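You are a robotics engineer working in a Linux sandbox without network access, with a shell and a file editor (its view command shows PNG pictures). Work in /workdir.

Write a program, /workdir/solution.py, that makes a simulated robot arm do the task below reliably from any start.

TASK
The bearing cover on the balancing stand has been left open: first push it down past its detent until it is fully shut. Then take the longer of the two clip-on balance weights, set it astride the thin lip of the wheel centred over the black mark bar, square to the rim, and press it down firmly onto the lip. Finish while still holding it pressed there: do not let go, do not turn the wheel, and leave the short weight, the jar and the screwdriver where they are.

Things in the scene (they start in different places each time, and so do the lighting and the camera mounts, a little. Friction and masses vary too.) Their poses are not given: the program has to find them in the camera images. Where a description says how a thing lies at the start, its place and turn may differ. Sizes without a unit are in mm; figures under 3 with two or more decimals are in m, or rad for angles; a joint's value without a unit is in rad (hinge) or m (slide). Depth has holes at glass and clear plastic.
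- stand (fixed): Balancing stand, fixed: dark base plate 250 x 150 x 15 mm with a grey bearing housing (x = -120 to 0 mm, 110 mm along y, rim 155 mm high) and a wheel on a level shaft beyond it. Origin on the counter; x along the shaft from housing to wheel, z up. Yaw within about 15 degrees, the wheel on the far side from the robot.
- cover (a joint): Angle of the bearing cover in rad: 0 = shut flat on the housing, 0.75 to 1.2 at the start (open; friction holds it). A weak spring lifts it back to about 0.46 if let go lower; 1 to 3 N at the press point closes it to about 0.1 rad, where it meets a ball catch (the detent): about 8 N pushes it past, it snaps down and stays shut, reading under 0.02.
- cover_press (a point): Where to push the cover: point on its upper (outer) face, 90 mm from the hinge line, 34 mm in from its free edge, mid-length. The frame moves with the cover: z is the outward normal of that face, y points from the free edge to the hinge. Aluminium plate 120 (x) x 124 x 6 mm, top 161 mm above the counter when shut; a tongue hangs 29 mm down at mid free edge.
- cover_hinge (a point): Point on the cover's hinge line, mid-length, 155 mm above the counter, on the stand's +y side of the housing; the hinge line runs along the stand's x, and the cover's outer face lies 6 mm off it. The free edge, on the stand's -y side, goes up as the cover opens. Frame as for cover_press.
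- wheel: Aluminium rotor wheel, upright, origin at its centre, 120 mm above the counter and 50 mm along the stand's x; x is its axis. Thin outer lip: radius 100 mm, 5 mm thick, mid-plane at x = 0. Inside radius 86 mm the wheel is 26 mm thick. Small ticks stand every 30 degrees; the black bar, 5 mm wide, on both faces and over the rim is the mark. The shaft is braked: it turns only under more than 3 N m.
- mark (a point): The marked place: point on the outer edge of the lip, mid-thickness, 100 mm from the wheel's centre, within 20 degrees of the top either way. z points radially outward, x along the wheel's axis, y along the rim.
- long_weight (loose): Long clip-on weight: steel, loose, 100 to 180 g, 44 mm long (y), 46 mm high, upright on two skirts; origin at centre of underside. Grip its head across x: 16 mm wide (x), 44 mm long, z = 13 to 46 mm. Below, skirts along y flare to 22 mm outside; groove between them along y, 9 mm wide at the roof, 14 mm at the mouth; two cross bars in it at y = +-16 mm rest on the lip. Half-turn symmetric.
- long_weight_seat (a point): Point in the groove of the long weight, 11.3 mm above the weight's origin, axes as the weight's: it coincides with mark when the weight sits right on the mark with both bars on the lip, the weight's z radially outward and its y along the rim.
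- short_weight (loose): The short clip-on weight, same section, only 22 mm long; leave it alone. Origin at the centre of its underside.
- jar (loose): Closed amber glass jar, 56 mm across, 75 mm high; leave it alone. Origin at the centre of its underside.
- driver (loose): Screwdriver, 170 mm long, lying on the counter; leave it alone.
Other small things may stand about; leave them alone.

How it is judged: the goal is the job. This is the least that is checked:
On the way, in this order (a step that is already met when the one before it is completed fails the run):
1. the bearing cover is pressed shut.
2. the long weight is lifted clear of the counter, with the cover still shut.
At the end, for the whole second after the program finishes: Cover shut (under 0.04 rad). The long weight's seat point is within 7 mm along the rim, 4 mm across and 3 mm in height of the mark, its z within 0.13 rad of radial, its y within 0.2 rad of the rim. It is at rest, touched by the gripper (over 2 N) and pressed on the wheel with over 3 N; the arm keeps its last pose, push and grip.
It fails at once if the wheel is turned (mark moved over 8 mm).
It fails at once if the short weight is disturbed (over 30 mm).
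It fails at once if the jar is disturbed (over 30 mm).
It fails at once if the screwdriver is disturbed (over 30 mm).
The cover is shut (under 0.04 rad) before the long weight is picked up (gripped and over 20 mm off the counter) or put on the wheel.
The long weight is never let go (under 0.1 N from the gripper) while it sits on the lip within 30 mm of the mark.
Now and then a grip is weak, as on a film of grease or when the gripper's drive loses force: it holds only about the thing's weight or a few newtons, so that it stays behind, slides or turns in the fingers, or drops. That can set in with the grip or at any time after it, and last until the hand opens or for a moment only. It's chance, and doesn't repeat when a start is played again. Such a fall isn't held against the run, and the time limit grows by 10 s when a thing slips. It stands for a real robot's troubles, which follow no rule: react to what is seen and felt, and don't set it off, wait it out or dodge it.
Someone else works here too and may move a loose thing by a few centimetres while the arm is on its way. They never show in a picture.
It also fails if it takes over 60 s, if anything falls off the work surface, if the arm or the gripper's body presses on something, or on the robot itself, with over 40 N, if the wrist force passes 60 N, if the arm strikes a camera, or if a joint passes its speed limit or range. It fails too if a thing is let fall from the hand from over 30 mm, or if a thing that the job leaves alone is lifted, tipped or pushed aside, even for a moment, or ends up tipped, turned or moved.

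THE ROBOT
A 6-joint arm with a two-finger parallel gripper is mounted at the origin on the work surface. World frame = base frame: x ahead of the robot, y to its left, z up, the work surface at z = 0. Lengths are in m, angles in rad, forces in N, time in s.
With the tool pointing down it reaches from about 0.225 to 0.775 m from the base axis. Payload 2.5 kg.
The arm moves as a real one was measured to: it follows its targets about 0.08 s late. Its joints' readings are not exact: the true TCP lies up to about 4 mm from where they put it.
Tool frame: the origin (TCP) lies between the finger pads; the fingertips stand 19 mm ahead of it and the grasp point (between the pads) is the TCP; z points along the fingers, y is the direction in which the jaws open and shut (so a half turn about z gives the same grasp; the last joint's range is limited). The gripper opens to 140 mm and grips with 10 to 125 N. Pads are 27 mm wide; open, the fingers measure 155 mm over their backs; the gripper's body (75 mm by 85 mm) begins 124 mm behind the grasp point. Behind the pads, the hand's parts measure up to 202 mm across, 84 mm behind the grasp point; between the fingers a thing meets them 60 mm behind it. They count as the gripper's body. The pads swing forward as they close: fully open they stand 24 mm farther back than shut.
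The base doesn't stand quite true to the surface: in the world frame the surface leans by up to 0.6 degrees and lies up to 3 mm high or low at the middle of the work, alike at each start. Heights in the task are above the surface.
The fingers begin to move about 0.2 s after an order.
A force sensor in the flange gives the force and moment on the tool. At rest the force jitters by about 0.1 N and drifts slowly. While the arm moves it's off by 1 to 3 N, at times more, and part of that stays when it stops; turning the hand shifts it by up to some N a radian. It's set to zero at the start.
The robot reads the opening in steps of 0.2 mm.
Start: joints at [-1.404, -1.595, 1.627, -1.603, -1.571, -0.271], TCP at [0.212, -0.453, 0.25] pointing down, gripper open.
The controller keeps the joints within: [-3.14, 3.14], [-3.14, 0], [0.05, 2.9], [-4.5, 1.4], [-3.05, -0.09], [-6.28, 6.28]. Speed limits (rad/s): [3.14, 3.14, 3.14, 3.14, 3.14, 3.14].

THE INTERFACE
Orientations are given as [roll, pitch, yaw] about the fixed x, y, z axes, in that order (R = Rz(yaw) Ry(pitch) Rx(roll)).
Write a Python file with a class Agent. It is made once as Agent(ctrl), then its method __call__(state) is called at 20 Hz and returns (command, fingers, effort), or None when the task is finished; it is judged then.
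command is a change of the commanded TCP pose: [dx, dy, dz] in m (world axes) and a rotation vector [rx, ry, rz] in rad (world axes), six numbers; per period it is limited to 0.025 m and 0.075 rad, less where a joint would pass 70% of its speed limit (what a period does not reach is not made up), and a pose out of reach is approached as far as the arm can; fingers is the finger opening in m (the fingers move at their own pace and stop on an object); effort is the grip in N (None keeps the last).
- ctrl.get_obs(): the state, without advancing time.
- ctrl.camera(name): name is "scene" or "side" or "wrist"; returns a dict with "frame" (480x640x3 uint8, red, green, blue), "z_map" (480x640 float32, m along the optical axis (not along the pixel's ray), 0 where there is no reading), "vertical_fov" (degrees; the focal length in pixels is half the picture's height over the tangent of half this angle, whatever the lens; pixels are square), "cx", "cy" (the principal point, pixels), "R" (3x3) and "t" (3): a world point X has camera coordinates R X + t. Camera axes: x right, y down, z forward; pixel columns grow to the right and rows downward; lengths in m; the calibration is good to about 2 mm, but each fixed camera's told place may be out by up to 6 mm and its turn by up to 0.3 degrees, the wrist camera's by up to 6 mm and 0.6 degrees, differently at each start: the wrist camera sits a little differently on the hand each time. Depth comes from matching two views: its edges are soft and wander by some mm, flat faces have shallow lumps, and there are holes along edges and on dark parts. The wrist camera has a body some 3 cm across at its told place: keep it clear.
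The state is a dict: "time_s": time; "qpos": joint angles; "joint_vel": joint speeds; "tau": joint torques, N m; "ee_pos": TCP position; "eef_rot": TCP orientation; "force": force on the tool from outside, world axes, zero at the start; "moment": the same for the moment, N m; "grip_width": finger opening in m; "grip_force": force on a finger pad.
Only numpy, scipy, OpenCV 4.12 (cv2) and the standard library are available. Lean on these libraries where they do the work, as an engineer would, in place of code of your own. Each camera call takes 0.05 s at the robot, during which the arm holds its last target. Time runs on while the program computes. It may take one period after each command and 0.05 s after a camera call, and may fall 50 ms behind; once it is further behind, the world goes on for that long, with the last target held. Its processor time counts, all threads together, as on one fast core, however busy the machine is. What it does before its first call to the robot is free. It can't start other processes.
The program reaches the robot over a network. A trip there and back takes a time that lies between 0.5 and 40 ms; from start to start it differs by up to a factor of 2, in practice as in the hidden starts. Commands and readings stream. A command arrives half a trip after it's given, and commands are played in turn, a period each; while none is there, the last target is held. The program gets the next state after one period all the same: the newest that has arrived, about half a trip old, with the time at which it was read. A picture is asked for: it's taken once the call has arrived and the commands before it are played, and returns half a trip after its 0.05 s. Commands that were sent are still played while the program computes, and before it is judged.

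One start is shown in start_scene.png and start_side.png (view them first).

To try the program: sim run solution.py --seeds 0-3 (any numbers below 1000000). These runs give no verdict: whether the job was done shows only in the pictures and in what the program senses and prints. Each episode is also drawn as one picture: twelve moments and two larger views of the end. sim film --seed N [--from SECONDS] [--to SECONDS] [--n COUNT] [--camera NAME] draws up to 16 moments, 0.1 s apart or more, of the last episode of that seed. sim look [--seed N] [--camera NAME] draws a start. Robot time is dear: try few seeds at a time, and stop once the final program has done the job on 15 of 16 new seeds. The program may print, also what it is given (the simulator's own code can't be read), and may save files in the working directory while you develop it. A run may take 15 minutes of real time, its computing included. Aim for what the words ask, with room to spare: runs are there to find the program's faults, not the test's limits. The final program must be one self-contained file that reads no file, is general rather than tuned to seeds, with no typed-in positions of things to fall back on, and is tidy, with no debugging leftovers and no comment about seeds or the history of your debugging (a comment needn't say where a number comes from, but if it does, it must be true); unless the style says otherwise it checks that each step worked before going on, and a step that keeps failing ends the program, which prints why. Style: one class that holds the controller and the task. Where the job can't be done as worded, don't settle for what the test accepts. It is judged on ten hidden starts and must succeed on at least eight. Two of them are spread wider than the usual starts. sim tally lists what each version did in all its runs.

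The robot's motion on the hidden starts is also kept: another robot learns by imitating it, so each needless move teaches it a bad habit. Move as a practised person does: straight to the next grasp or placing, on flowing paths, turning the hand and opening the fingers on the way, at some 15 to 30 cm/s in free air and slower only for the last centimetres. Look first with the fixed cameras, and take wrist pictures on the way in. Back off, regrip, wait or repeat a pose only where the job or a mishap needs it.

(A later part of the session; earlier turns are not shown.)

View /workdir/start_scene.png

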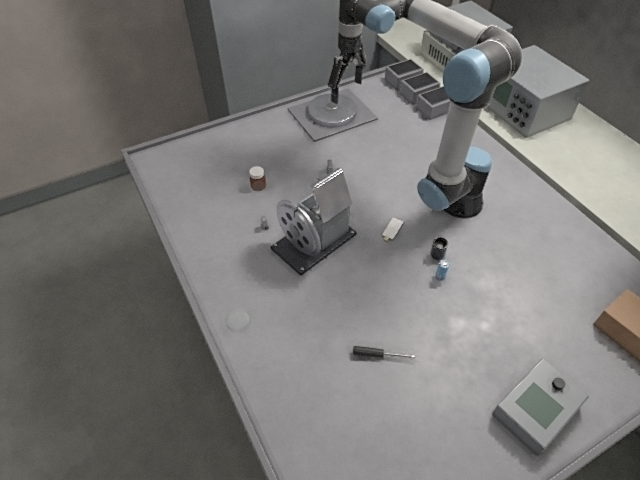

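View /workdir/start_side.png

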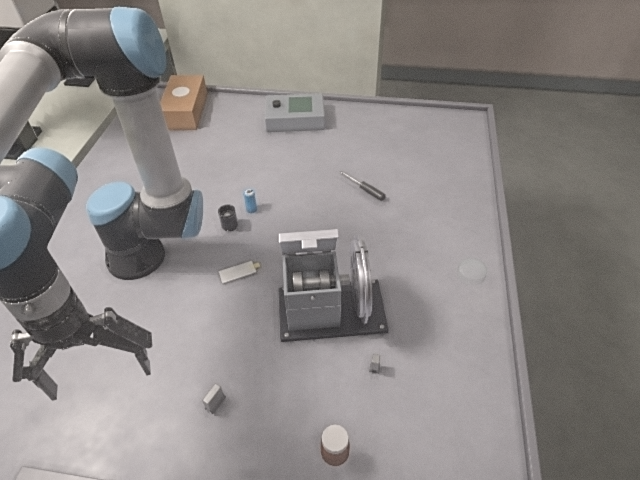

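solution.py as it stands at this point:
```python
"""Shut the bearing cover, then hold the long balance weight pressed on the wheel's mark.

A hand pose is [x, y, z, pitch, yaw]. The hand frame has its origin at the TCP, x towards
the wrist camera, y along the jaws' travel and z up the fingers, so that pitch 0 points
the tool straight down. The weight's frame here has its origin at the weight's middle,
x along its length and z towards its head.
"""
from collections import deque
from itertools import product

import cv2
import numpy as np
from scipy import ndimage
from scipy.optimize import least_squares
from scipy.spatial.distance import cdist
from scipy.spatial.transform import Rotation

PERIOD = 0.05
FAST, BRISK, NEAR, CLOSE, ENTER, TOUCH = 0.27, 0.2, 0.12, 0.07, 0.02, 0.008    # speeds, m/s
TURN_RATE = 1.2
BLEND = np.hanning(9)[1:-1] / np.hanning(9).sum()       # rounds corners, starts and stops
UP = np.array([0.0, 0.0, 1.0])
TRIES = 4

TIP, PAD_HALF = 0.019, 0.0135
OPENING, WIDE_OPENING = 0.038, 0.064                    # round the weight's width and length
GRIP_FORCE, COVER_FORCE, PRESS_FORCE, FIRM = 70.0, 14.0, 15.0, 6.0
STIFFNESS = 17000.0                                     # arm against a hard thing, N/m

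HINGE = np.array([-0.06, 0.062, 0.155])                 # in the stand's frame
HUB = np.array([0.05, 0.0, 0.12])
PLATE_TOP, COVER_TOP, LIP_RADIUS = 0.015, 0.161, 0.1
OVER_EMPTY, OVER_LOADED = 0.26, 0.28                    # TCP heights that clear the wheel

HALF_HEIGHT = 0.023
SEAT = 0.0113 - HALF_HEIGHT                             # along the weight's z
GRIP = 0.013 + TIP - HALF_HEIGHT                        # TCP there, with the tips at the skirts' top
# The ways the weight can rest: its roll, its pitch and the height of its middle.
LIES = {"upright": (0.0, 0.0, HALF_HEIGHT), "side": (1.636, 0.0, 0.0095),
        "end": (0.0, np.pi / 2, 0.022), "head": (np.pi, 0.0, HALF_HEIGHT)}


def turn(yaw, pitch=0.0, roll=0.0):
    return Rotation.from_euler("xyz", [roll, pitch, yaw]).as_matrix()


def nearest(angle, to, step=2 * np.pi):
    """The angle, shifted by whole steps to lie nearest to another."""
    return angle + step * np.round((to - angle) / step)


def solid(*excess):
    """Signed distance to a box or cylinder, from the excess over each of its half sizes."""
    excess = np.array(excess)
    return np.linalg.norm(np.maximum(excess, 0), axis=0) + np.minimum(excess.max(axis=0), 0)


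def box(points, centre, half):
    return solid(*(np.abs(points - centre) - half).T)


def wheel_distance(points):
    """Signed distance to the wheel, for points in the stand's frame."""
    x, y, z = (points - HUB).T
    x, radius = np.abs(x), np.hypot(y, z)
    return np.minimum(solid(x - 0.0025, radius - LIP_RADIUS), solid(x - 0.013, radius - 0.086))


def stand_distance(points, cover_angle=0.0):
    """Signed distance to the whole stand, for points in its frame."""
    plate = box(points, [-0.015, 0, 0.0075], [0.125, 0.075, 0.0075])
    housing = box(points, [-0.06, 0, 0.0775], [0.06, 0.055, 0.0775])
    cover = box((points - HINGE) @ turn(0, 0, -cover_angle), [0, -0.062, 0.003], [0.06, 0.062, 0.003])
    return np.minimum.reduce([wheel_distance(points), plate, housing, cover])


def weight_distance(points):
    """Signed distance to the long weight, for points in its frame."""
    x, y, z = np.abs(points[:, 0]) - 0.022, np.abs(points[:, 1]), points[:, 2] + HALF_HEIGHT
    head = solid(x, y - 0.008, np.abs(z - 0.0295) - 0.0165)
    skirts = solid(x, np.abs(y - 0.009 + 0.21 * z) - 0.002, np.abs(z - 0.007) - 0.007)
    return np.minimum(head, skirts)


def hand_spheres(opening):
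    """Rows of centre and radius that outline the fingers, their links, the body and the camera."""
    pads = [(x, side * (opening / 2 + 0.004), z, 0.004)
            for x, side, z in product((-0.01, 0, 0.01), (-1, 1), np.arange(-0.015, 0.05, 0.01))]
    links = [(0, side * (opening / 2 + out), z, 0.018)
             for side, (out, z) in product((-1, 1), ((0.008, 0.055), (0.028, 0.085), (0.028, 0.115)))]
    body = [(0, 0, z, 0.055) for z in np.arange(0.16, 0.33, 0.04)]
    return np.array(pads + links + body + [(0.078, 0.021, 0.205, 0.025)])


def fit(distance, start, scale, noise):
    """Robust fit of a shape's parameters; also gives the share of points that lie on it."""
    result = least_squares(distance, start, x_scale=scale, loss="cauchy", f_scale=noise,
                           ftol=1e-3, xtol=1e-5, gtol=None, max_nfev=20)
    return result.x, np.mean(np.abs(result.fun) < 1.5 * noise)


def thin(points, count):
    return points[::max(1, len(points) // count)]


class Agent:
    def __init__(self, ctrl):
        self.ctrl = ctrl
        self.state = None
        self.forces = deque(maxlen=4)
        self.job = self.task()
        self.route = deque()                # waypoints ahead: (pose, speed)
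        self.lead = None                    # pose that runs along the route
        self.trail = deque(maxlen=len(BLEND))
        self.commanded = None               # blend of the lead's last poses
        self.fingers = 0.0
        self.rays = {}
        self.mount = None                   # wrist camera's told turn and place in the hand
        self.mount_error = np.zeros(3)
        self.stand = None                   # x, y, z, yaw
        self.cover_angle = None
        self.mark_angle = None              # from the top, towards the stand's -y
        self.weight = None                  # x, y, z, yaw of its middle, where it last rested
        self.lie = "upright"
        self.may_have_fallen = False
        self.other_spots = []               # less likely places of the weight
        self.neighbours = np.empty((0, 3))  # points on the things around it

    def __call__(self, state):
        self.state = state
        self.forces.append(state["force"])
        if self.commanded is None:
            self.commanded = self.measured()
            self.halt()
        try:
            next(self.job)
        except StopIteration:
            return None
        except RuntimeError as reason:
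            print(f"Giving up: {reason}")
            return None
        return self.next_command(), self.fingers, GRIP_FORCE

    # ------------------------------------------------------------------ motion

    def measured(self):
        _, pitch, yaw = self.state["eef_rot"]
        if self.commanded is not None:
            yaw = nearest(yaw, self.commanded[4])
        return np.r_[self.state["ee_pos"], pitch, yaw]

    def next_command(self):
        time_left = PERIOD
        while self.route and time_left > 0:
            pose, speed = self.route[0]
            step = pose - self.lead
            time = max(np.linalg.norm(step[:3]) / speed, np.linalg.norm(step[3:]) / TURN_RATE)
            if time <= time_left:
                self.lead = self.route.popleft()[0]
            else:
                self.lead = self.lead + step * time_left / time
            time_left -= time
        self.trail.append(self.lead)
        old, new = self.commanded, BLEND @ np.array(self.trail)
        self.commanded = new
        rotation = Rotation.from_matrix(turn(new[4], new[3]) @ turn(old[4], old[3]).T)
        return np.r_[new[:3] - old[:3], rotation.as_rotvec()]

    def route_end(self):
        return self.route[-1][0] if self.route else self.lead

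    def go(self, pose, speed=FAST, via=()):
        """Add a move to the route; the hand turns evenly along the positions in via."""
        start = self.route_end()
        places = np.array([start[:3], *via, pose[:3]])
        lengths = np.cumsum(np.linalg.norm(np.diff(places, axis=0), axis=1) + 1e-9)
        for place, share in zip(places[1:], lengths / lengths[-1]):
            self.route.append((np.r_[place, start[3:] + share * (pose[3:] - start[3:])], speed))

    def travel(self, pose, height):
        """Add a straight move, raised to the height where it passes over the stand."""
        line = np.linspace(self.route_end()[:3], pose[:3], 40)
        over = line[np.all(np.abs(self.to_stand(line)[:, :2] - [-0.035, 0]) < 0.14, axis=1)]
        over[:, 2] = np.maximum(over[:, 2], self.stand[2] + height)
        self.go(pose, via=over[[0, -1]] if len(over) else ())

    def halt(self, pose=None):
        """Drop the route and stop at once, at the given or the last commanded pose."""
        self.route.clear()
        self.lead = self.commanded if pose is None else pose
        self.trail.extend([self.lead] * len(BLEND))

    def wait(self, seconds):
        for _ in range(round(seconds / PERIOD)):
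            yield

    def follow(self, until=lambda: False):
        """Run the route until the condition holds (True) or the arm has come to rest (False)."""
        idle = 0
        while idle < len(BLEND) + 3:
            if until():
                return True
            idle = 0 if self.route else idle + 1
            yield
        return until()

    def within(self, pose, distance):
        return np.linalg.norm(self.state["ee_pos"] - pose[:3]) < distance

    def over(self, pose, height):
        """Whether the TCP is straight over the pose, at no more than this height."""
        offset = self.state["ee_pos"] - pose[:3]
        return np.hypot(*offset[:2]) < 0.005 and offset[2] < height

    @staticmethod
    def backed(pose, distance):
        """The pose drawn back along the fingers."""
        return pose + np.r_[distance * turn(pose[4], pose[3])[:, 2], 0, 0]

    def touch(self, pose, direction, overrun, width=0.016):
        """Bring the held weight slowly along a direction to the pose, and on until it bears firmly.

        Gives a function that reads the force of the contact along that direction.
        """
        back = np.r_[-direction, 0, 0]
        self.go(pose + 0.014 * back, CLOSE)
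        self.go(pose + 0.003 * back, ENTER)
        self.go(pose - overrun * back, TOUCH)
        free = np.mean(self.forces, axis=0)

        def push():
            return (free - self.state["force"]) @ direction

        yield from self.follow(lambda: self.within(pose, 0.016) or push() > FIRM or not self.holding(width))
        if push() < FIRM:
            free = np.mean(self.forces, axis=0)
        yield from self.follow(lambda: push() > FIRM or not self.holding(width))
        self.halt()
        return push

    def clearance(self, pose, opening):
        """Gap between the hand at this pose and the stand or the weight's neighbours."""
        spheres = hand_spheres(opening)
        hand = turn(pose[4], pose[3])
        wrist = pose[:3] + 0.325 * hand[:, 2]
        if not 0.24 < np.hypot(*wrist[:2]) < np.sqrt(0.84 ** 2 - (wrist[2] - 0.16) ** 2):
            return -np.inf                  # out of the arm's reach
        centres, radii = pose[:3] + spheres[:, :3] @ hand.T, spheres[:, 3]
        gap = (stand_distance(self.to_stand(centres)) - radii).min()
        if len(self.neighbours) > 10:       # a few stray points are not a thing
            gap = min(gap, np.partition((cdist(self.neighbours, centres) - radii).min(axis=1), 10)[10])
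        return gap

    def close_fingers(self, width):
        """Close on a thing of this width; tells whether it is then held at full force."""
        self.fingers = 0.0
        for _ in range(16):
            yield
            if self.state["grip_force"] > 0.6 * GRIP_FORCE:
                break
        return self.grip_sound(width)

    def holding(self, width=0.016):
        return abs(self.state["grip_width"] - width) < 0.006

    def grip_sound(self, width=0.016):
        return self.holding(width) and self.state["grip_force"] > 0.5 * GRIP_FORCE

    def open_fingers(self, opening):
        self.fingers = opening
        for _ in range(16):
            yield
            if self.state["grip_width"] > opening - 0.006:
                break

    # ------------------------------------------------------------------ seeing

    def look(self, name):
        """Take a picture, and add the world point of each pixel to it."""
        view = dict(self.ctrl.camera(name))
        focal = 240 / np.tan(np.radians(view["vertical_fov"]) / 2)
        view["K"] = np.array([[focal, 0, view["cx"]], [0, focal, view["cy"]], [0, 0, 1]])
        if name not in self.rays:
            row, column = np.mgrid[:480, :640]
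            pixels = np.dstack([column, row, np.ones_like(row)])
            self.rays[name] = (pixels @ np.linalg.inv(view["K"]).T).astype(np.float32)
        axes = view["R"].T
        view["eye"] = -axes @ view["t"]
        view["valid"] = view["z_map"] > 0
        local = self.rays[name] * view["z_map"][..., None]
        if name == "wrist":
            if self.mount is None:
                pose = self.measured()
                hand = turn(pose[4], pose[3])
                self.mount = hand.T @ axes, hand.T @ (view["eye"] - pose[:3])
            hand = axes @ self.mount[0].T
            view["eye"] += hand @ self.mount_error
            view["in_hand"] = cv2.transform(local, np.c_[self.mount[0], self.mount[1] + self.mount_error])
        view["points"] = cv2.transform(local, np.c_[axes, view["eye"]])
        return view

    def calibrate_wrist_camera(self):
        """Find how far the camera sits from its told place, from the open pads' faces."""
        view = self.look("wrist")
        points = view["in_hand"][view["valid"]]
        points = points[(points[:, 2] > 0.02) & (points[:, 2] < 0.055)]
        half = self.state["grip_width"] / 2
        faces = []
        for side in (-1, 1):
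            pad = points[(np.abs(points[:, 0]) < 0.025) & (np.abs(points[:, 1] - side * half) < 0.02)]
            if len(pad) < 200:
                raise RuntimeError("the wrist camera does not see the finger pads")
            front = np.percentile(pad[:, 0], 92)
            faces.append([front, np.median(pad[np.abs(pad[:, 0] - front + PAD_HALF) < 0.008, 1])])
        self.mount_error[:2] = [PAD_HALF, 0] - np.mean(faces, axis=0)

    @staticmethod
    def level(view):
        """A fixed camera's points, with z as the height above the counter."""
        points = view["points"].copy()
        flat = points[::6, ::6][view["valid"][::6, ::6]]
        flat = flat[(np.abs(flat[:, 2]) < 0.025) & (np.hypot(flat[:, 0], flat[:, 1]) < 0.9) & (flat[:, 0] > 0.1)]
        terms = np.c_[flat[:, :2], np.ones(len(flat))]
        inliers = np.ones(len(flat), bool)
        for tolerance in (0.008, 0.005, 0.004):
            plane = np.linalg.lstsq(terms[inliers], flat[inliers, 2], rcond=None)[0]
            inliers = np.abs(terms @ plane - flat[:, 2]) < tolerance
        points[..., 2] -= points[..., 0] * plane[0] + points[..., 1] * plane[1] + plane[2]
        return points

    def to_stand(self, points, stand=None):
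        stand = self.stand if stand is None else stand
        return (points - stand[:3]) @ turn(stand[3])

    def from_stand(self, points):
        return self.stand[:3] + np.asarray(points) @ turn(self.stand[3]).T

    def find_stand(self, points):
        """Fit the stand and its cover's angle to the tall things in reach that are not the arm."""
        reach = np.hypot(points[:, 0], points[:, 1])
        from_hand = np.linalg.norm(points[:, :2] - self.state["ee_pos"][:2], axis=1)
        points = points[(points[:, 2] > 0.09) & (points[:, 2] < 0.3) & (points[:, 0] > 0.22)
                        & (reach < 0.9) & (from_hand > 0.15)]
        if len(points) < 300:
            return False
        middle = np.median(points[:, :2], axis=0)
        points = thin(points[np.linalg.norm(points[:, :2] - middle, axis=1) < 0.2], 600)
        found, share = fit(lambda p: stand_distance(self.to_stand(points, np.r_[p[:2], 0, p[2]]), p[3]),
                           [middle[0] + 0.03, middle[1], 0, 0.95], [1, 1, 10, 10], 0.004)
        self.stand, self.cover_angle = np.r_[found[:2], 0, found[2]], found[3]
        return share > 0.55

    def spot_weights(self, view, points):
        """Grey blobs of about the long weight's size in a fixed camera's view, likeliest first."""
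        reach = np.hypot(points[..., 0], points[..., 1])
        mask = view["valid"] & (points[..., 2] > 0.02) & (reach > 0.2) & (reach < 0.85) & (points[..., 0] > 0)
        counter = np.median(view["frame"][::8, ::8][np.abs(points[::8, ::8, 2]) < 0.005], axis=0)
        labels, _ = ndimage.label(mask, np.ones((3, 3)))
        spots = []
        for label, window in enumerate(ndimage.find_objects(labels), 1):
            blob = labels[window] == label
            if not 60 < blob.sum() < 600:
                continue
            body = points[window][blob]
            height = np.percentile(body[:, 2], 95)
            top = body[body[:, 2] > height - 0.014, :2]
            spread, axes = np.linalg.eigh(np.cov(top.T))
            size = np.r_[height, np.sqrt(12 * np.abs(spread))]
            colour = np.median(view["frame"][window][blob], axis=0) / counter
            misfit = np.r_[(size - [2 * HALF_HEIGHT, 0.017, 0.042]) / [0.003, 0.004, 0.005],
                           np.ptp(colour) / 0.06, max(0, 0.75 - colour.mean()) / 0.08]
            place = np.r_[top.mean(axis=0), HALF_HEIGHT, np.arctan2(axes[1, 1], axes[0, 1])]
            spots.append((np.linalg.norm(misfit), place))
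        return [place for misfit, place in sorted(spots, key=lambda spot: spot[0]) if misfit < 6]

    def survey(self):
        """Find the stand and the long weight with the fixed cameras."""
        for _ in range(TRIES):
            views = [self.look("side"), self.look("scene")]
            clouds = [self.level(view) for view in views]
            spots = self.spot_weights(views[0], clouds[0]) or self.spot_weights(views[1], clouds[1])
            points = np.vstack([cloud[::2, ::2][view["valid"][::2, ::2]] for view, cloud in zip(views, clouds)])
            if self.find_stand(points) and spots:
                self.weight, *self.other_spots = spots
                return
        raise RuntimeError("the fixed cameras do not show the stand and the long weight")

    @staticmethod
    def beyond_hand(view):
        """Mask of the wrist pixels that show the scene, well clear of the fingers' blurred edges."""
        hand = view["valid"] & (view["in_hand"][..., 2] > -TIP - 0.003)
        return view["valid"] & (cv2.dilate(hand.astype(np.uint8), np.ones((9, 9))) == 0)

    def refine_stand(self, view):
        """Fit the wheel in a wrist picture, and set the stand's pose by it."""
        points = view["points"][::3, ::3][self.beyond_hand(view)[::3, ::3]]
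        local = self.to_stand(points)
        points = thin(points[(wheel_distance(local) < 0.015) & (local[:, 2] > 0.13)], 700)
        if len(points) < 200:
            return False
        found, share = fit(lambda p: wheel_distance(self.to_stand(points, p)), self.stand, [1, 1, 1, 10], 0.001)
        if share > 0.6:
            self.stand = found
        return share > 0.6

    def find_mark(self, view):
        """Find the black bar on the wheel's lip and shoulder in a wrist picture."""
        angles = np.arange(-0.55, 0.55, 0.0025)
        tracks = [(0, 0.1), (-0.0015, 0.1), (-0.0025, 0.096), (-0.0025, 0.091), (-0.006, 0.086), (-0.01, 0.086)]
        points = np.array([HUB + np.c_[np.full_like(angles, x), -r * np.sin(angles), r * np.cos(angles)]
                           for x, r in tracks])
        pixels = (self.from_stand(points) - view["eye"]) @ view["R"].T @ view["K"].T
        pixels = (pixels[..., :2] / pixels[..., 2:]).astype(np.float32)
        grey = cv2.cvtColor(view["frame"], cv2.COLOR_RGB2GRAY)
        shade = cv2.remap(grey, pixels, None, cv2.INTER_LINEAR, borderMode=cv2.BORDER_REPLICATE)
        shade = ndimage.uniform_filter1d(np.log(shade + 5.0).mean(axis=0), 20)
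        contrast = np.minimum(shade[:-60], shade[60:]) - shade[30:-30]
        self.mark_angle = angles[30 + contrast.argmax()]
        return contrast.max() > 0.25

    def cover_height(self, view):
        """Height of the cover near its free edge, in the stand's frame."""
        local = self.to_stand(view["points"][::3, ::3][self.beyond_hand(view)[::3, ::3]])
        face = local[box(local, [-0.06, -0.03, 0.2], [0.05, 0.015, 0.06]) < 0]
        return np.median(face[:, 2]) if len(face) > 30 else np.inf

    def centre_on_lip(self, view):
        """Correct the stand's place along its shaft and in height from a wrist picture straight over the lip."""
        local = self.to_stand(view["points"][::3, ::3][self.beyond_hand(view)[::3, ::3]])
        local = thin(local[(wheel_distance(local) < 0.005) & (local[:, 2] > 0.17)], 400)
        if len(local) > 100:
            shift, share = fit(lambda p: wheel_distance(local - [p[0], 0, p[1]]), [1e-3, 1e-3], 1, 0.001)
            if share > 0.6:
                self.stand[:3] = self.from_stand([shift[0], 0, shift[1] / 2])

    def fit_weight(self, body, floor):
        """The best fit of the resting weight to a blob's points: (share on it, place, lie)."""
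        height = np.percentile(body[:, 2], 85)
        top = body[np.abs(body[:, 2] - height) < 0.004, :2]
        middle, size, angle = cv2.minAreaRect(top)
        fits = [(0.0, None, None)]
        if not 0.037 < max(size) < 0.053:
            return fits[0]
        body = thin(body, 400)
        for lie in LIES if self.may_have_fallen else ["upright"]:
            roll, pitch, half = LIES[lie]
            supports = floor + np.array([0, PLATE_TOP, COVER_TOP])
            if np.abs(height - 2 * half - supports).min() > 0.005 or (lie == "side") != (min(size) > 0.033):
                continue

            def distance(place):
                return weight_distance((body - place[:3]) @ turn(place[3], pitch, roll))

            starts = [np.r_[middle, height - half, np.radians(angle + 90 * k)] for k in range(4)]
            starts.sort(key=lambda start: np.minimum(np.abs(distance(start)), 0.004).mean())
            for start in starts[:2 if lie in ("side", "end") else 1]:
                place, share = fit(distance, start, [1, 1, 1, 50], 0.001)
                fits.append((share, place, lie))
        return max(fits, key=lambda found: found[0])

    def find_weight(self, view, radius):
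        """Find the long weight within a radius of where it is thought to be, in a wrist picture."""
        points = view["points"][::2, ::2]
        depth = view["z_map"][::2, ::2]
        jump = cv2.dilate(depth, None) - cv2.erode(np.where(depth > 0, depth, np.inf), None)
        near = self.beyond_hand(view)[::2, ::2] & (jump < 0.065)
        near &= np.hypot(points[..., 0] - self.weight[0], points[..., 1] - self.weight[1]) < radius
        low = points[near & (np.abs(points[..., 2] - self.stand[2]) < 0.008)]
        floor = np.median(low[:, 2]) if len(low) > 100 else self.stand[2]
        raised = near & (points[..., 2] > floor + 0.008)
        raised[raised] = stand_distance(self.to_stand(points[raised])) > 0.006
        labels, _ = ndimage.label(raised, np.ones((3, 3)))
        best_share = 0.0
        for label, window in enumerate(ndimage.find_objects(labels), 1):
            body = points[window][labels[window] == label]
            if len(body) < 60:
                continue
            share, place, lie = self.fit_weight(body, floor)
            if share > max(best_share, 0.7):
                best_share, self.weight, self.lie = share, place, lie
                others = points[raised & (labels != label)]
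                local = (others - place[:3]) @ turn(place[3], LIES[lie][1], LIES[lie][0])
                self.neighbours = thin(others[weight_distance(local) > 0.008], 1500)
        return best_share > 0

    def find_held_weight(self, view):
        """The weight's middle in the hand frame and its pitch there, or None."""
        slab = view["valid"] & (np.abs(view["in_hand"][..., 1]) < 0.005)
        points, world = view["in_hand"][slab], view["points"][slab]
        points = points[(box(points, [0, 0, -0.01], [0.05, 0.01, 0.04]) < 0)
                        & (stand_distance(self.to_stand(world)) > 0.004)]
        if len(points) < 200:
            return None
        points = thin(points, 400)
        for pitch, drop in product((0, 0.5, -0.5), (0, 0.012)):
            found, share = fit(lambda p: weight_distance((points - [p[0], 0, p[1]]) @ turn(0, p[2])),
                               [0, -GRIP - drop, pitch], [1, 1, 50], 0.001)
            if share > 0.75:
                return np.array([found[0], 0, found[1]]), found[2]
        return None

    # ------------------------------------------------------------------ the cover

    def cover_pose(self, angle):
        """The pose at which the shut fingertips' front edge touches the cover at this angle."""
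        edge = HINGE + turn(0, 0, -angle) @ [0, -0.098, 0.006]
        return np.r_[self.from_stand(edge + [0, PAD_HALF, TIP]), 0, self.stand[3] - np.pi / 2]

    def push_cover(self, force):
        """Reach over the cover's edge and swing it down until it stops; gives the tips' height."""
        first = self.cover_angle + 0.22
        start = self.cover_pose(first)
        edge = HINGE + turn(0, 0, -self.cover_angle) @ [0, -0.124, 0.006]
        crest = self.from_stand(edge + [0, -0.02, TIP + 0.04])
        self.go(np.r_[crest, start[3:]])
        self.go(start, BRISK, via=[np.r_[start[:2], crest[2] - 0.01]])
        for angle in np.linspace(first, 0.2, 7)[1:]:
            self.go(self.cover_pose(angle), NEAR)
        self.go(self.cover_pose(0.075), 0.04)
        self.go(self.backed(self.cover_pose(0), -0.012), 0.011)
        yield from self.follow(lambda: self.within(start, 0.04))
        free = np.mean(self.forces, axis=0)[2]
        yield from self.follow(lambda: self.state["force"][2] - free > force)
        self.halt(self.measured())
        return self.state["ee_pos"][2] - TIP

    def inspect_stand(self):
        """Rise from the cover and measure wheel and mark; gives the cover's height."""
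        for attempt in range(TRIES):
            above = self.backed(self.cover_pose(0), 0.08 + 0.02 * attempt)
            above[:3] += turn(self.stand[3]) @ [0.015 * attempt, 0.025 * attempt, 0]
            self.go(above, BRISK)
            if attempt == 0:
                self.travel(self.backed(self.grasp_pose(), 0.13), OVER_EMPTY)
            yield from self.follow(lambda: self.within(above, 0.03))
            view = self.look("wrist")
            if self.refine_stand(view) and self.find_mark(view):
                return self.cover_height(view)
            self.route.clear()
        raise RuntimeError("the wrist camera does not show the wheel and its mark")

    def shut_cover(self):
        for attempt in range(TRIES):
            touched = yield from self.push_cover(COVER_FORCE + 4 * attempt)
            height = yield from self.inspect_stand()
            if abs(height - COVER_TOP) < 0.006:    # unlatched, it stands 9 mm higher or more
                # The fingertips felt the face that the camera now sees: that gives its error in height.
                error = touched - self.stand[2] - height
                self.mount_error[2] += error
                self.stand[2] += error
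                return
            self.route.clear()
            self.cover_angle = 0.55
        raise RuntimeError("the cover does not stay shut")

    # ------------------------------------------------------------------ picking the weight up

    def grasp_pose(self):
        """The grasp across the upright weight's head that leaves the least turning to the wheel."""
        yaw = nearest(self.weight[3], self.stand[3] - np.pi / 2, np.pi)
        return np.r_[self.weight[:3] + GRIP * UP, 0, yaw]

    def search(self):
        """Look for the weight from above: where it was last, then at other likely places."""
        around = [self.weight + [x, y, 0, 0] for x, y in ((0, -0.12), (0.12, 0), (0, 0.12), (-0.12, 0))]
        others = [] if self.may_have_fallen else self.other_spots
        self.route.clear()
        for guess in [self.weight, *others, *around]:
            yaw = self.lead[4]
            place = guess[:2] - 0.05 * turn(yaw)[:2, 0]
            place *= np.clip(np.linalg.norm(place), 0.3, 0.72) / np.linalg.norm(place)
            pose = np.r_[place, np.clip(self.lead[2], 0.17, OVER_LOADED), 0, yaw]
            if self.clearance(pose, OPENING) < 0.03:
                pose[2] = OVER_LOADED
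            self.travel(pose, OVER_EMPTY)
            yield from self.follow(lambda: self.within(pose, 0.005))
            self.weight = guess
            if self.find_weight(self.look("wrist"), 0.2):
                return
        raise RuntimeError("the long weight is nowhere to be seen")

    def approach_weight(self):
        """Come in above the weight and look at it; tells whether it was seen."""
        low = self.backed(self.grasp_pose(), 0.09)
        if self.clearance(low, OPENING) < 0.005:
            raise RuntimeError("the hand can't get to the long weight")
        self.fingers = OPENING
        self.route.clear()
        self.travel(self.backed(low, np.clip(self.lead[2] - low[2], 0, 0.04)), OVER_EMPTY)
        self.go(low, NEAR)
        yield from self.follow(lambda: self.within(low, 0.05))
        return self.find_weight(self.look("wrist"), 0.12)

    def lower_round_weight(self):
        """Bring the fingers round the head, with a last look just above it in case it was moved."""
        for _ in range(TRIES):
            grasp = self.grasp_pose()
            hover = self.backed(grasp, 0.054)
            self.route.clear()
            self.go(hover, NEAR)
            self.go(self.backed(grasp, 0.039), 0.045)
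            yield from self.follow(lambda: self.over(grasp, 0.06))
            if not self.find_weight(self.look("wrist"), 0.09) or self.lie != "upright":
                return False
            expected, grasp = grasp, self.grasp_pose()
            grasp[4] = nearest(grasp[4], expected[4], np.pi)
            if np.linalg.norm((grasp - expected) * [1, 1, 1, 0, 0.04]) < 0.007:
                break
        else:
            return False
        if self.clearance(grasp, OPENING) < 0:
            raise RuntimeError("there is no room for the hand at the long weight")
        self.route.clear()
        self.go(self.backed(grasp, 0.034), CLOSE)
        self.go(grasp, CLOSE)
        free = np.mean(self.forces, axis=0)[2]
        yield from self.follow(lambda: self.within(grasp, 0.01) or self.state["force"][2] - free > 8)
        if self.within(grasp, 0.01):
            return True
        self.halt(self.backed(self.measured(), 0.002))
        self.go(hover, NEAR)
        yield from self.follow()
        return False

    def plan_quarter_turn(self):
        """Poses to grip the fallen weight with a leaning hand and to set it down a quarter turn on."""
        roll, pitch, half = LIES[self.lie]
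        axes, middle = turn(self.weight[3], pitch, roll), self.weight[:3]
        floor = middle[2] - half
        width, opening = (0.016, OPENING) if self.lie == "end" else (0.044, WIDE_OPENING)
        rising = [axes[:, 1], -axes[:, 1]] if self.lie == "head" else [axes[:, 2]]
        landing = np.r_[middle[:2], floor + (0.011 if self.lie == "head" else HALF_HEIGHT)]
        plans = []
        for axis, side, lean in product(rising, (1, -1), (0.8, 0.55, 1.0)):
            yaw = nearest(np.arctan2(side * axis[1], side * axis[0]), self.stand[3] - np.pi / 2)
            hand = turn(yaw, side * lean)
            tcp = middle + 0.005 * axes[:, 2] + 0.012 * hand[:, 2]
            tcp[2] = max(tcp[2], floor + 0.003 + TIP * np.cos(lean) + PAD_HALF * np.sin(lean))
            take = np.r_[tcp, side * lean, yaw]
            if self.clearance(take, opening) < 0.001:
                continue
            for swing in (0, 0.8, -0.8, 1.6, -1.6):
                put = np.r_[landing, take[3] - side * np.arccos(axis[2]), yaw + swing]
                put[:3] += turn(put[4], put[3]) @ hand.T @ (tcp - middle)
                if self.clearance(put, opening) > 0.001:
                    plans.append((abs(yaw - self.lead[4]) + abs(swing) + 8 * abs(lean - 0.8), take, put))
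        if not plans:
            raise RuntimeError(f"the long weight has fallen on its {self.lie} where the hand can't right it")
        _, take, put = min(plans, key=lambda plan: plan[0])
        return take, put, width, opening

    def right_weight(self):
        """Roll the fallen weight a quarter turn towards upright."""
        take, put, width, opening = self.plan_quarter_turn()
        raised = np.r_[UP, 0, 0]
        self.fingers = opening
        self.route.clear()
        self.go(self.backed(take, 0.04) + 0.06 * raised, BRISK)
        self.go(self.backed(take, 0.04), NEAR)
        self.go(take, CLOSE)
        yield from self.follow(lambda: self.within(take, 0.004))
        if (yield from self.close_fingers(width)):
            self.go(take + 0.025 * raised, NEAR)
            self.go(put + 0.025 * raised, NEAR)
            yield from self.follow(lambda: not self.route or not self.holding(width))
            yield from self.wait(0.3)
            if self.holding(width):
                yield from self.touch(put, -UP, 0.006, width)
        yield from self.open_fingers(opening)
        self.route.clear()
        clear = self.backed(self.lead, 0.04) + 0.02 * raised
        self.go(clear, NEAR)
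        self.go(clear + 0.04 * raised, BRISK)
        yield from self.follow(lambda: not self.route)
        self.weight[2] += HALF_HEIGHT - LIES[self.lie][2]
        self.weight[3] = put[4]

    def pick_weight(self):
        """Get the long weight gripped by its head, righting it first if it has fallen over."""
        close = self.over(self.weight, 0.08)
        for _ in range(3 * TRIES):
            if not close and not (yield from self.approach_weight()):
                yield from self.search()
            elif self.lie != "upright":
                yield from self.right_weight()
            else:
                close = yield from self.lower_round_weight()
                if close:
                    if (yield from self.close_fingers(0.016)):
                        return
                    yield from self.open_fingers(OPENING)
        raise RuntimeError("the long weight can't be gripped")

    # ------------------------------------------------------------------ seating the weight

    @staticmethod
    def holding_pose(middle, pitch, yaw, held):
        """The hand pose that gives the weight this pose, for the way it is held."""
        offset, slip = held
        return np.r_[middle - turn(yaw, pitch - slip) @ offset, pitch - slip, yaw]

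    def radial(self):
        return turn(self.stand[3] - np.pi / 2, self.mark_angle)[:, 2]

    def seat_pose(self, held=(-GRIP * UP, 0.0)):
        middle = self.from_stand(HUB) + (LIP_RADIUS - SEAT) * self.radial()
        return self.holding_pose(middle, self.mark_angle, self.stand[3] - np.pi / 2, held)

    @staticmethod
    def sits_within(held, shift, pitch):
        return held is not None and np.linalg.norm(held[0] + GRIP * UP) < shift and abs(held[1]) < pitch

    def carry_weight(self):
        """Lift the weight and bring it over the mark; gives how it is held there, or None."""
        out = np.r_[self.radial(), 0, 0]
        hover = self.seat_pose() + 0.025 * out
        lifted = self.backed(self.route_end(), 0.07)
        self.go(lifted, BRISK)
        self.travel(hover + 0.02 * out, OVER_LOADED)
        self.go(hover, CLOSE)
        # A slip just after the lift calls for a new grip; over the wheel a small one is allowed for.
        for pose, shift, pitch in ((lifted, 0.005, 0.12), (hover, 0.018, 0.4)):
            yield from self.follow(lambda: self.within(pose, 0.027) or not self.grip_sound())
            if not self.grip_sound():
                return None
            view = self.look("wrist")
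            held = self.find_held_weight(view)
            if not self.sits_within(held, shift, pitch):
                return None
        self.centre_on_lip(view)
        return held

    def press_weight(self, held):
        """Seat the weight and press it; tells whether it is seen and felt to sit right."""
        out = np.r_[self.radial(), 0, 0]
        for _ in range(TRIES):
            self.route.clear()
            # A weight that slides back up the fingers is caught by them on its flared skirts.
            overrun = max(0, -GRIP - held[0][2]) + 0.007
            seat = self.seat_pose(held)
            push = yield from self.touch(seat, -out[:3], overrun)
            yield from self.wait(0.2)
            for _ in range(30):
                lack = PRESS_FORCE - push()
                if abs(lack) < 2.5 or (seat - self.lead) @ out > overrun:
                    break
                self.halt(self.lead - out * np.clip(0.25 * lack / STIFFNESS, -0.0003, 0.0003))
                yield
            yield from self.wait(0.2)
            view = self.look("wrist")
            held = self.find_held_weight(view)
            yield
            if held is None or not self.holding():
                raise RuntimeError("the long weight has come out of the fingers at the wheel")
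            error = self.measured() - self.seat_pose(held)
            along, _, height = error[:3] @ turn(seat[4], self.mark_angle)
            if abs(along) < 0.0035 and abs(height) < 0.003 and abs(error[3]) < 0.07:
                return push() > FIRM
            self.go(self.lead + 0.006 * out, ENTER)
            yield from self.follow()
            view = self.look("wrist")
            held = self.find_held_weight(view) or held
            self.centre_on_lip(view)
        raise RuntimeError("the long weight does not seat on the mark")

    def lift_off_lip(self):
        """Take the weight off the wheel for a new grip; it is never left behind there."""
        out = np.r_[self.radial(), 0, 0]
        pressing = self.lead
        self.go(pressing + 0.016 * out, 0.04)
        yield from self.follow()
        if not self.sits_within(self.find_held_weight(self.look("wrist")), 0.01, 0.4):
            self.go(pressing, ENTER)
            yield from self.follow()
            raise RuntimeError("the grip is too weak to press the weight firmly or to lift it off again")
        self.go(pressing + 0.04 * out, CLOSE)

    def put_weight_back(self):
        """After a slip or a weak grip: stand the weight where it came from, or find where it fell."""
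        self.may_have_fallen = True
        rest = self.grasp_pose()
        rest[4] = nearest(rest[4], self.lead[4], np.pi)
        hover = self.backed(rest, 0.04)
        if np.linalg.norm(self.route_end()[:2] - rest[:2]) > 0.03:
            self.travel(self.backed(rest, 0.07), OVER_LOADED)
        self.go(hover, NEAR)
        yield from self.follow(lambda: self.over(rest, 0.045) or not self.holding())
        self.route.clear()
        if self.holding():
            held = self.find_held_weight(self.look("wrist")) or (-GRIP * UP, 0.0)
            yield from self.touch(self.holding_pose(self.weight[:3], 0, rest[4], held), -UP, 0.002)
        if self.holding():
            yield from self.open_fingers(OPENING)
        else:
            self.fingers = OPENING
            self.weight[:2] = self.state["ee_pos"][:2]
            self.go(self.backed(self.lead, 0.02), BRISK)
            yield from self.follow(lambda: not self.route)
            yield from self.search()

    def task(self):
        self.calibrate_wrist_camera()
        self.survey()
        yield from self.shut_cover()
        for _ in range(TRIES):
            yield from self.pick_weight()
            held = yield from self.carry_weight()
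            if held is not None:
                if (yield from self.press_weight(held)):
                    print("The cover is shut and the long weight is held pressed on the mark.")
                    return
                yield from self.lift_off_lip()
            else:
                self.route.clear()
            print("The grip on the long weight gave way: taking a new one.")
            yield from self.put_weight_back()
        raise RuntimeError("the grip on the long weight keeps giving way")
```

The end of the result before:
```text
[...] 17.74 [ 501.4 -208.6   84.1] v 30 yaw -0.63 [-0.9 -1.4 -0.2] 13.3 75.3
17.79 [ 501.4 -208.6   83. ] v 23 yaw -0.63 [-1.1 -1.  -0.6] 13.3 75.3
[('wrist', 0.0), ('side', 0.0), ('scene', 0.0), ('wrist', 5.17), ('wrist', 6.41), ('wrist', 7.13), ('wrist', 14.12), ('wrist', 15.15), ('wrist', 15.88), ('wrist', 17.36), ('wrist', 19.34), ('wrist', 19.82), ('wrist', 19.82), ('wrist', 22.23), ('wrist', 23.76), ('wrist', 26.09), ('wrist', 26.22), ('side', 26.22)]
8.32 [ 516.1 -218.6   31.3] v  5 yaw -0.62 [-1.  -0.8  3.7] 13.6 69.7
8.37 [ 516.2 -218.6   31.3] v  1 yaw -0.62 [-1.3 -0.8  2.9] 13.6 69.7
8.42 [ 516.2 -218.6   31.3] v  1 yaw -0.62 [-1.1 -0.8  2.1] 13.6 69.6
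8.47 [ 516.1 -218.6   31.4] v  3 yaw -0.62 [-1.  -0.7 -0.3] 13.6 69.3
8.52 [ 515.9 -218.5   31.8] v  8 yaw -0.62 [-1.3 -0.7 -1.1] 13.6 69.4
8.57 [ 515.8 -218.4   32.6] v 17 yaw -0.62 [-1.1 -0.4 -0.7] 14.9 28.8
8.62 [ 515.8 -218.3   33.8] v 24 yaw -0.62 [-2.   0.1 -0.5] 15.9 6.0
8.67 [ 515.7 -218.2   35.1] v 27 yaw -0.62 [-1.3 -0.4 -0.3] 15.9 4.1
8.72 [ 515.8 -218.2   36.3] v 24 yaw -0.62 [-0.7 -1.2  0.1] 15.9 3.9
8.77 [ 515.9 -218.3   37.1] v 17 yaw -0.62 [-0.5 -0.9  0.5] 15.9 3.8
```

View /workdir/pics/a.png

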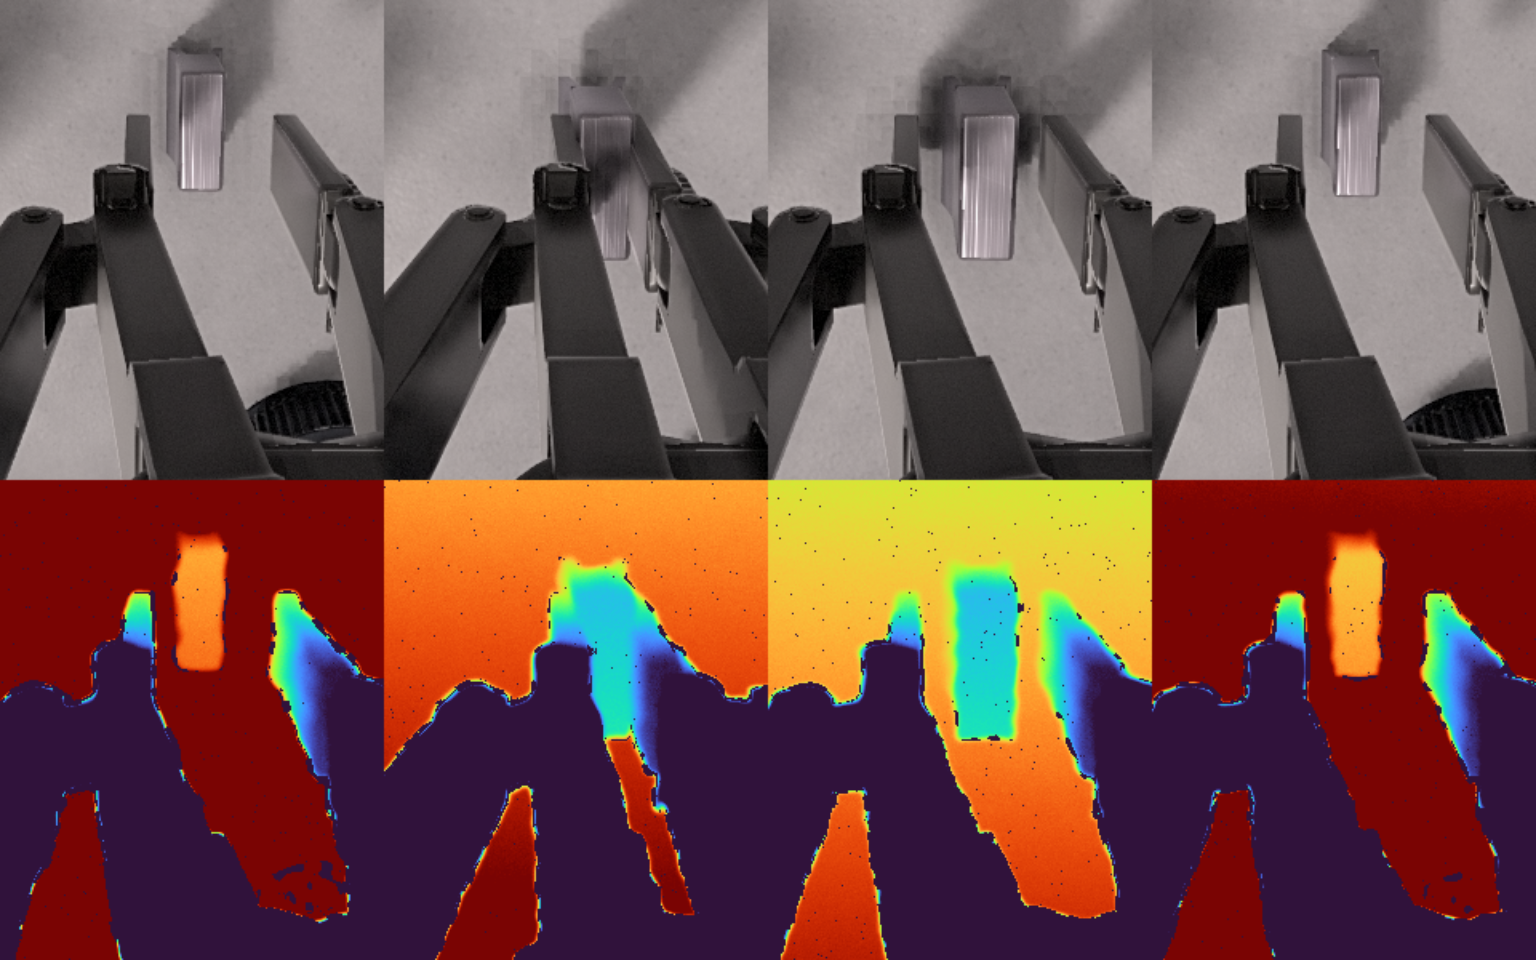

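```bash
cd /workdir; cat > e3.py <<'E'
exec(open('ed.py').read())
rep("TURN_RATE = 1.2\n","TURN_RATES = np.array([0.7, 1.1])                       # pitch and yaw, rad/s\n")
rep("np.linalg.norm(step[3:]) / TURN_RATE)","np.linalg.norm(step[3:] / TURN_RATES))")
rep("        self.fingers = 0.0\n        self.rays","        self.shortfall = np.zeros(6)        # of the arm against the commanded pose\n        self.fingers = 0.0\n        self.rays")
rep("        return np.r_[new[:3] - old[:3], rotation.as_rotvec()]\n","""        made_up, self.shortfall = 0.3 * self.shortfall, 0.7 * self.shortfall
        return np.r_[new[:3] - old[:3], rotation.as_rotvec()] + made_up
""")
rep('''    def within(self''','''    def settle(self):
        """Come to rest, and have any motion made up that the controller's limits cut short."""
        yield from self.follow()
        roll, pitch, yaw = self.state["eef_rot"]
        missing = turn(self.commanded[4], self.commanded[3], np.pi) @ turn(yaw, pitch, roll).T
        self.shortfall = np.r_[self.commanded[:3] - self.state["ee_pos"], Rotation.from_matrix(missing).as_rotvec()]

    def within(self''')
rep('''    def over(self, pose, height):
        """Whether the TCP is straight over the pose, at no more than this height."""
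        offset = self.state["ee_pos"] - pose[:3]
        return np.hypot(*offset[:2]) < 0.005 and offset[2] < height
''','''    def over(self, pose, low, high):
        """Whether the TCP is straight over the pose, between these heights."""
        offset = self.state["ee_pos"] - pose[:3]
        return np.hypot(*offset[:2]) < 0.005 and low < offset[2] < high
''')
rep("self.over(grasp, 0.06)","self.over(grasp, 0.037, 0.06)")
rep('''        self.go(pose + 0.014 * back, CLOSE)
        self.go(pose + 0.003 * back, ENTER)
        self.go(pose - overrun * back, TOUCH)
''','''        gap = max((self.lead - pose) @ back, 0)
        self.go(pose + min(gap, 0.014) * back, CLOSE)
        self.go(pose + min(gap, 0.003) * back, ENTER)
        self.go(pose - overrun * back, TOUCH)
''')
rep('''the fingers, their links, the body and the camera."""''','''the fingers, their links, body, camera and wrist."""''')
rep("[(0.078, 0.021, 0.205, 0.025)])","[(0.078, 0.021, 0.205, 0.025), (0, 0, WRIST, 0.14)])")
rep("pose[:3] + 0.325 * hand[:, 2]","pose[:3] + WRIST * hand[:, 2]")
rep("TIP, PAD_HALF = 0.019, 0.0135\n","TIP, PAD_HALF, WRIST = 0.019, 0.0135, 0.325             # from the TCP: ahead, aside, behind\n")
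rep('''                        & (stand_distance(self.to_stand(world)) > 0.004)]''','''                        & (stand_distance(self.to_stand(world)) > 0.004) & (world[:, 2] > self.stand[2] + 0.008)]''')
rep('''        self.go(clear + 0.04 * raised, BRISK)
        yield from self.follow(lambda: not self.route)
''','''        self.go(np.r_[clear[:3] + 0.07 * UP, 0, clear[4]], BRISK)
        yield from self.settle()
''')
repfn('pick_weight','''
    def pick_weight(self, in_place):
        """Grip the long weight's head; in_place: the open fingers are already round it."""
        for _ in range(3 * TRIES):
            if in_place:
                if (yield from self.close_fingers(0.016)):
                    return
                in_place = self.holding()
                yield from self.open_fingers(OPENING)
            elif not (yield from self.approach_weight()):
                yield from self.search()
            elif self.lie != "upright":
                yield from self.right_weight()
            else:
                in_place = yield from self.lower_round_weight()
        raise RuntimeError("the long weight can't be gripped")
''')
repfn('carry_weight','''
    def carry_weight(self):
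        """Lift the weight and bring it over the mark; gives how it is held there, or None."""
        out = np.r_[self.radial(), 0, 0]
        hover = self.seat_pose() + 0.025 * out
        grasp = self.route_end()
        lifted = self.backed(grasp, 0.07)
        ahead = [(self.backed(grasp, 0.012), CLOSE), (lifted, BRISK)]
        for _ in range(2 * TRIES):
            for pose, speed in ahead:
                if pose[2] > self.route_end()[2]:
                    self.go(pose, speed)
            self.travel(hover + 0.02 * out, OVER_LOADED)
            self.go(hover, CLOSE)
            check = lifted if ahead else hover
            yield from self.follow(lambda: self.within(check, 0.027) or not self.grip_sound())
            if not self.grip_sound():
                self.route.clear()
                if ahead:
                    self.halt(self.measured())
                yield from self.follow(lambda: self.within(self.lead, 0.002) and self.slow() or not self.holding())
            view = self.look("wrist")
            held = self.find_held_weight(view)
            self.route.clear()
            # A slip on the way calls for a new grip; once over the mark a small one is allowed for.
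            arrived = self.within(hover, 0.03)
            if not self.grip_sound() or not self.sits_within(held, *((0.018, 0.4) if arrived else (0.005, 0.12))):
                return None
            if arrived:
                self.centre_on_lip(view)
                return held
            if self.state["ee_pos"][2] > lifted[2] - 0.027:
                ahead = []
        return None
''')
rep('''    def within(self''','''    def slow(self):
        return np.abs(self.state["joint_vel"]).max() < 0.1

    def within(self''')
rep('''            self.go(self.lead + 0.006 * out, ENTER)
            yield from self.follow()
''','''            self.go(self.lead + 0.006 * out, ENTER)
            yield from self.settle()
''')
repfn('put_weight_back','''
    def put_weight_back(self):
        """After a slip or a weak grip: stand the weight where it came from, or find where it fell.

        Tells whether the open fingers end up round its head.
        """
        self.may_have_fallen = True
        rest = self.grasp_pose()
        rest[4] = nearest(rest[4], self.lead[4], np.pi)
        if np.linalg.norm(self.route_end()[:2] - rest[:2]) > 0.03:
            self.travel(self.backed(rest, 0.07), OVER_LOADED)
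        self.go(self.backed(rest, min(self.route_end()[2] - rest[2], 0.04)), NEAR)
        yield from self.follow(lambda: self.over(rest, -0.01, 0.045) or not self.holding())
        self.route.clear()
        held = self.find_held_weight(self.look("wrist")) if self.holding() else None
        if held is not None:
            yield from self.touch(self.holding_pose(self.weight[:3], 0, rest[4], held), -UP, 0.002)
        elif self.holding():                # it hangs low or askew: feel for the counter all the way
            self.go(rest, ENTER)
            free = np.mean(self.forces, axis=0)[2]
            yield from self.follow(lambda: self.state["force"][2] - free > FIRM or not self.holding())
            self.halt()
        stood = held is not None and self.holding() and self.within(rest, 0.04)
        if self.holding():
            yield from self.open_fingers(OPENING)
        self.fingers = OPENING
        if stood:
            self.go(rest, CLOSE)
            yield from self.follow(lambda: self.within(rest, 0.002))
            return True
        self.weight[:2] = self.state["ee_pos"][:2]
        self.go(np.r_[self.lead[:2], max(self.lead[2], 0.1), self.lead[3:]], BRISK)
        yield from self.follow(lambda: not self.route)
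        yield from self.search()
        return False
''')
repfn('task','''
    def task(self):
        self.calibrate_wrist_camera()
        self.survey()
        yield from self.shut_cover()
        in_place = False
        for _ in range(TRIES + 1):
            yield from self.pick_weight(in_place)
            held = yield from self.carry_weight()
            if held is not None:
                if (yield from self.press_weight(held)):
                    print("The cover is shut and the long weight is held pressed on the mark.")
                    return
                yield from self.lift_off_lip()
            print("The grip on the long weight gave way: taking a new one.")
            in_place = yield from self.put_weight_back()
        raise RuntimeError("the grip on the long weight keeps giving way")
''')
save()
E
python3 e3.py; sed -n '/def carry_weight/,/def press_weight/p' solution.py | head -5
```

```text
    def carry_weight(self):
        """Lift the weight and bring it over the mark; gives how it is held there, or None."""
        out = np.r_[self.radial(), 0, 0]
        hover = self.seat_pose() + 0.025 * out
        grasp = self.route_end()
```

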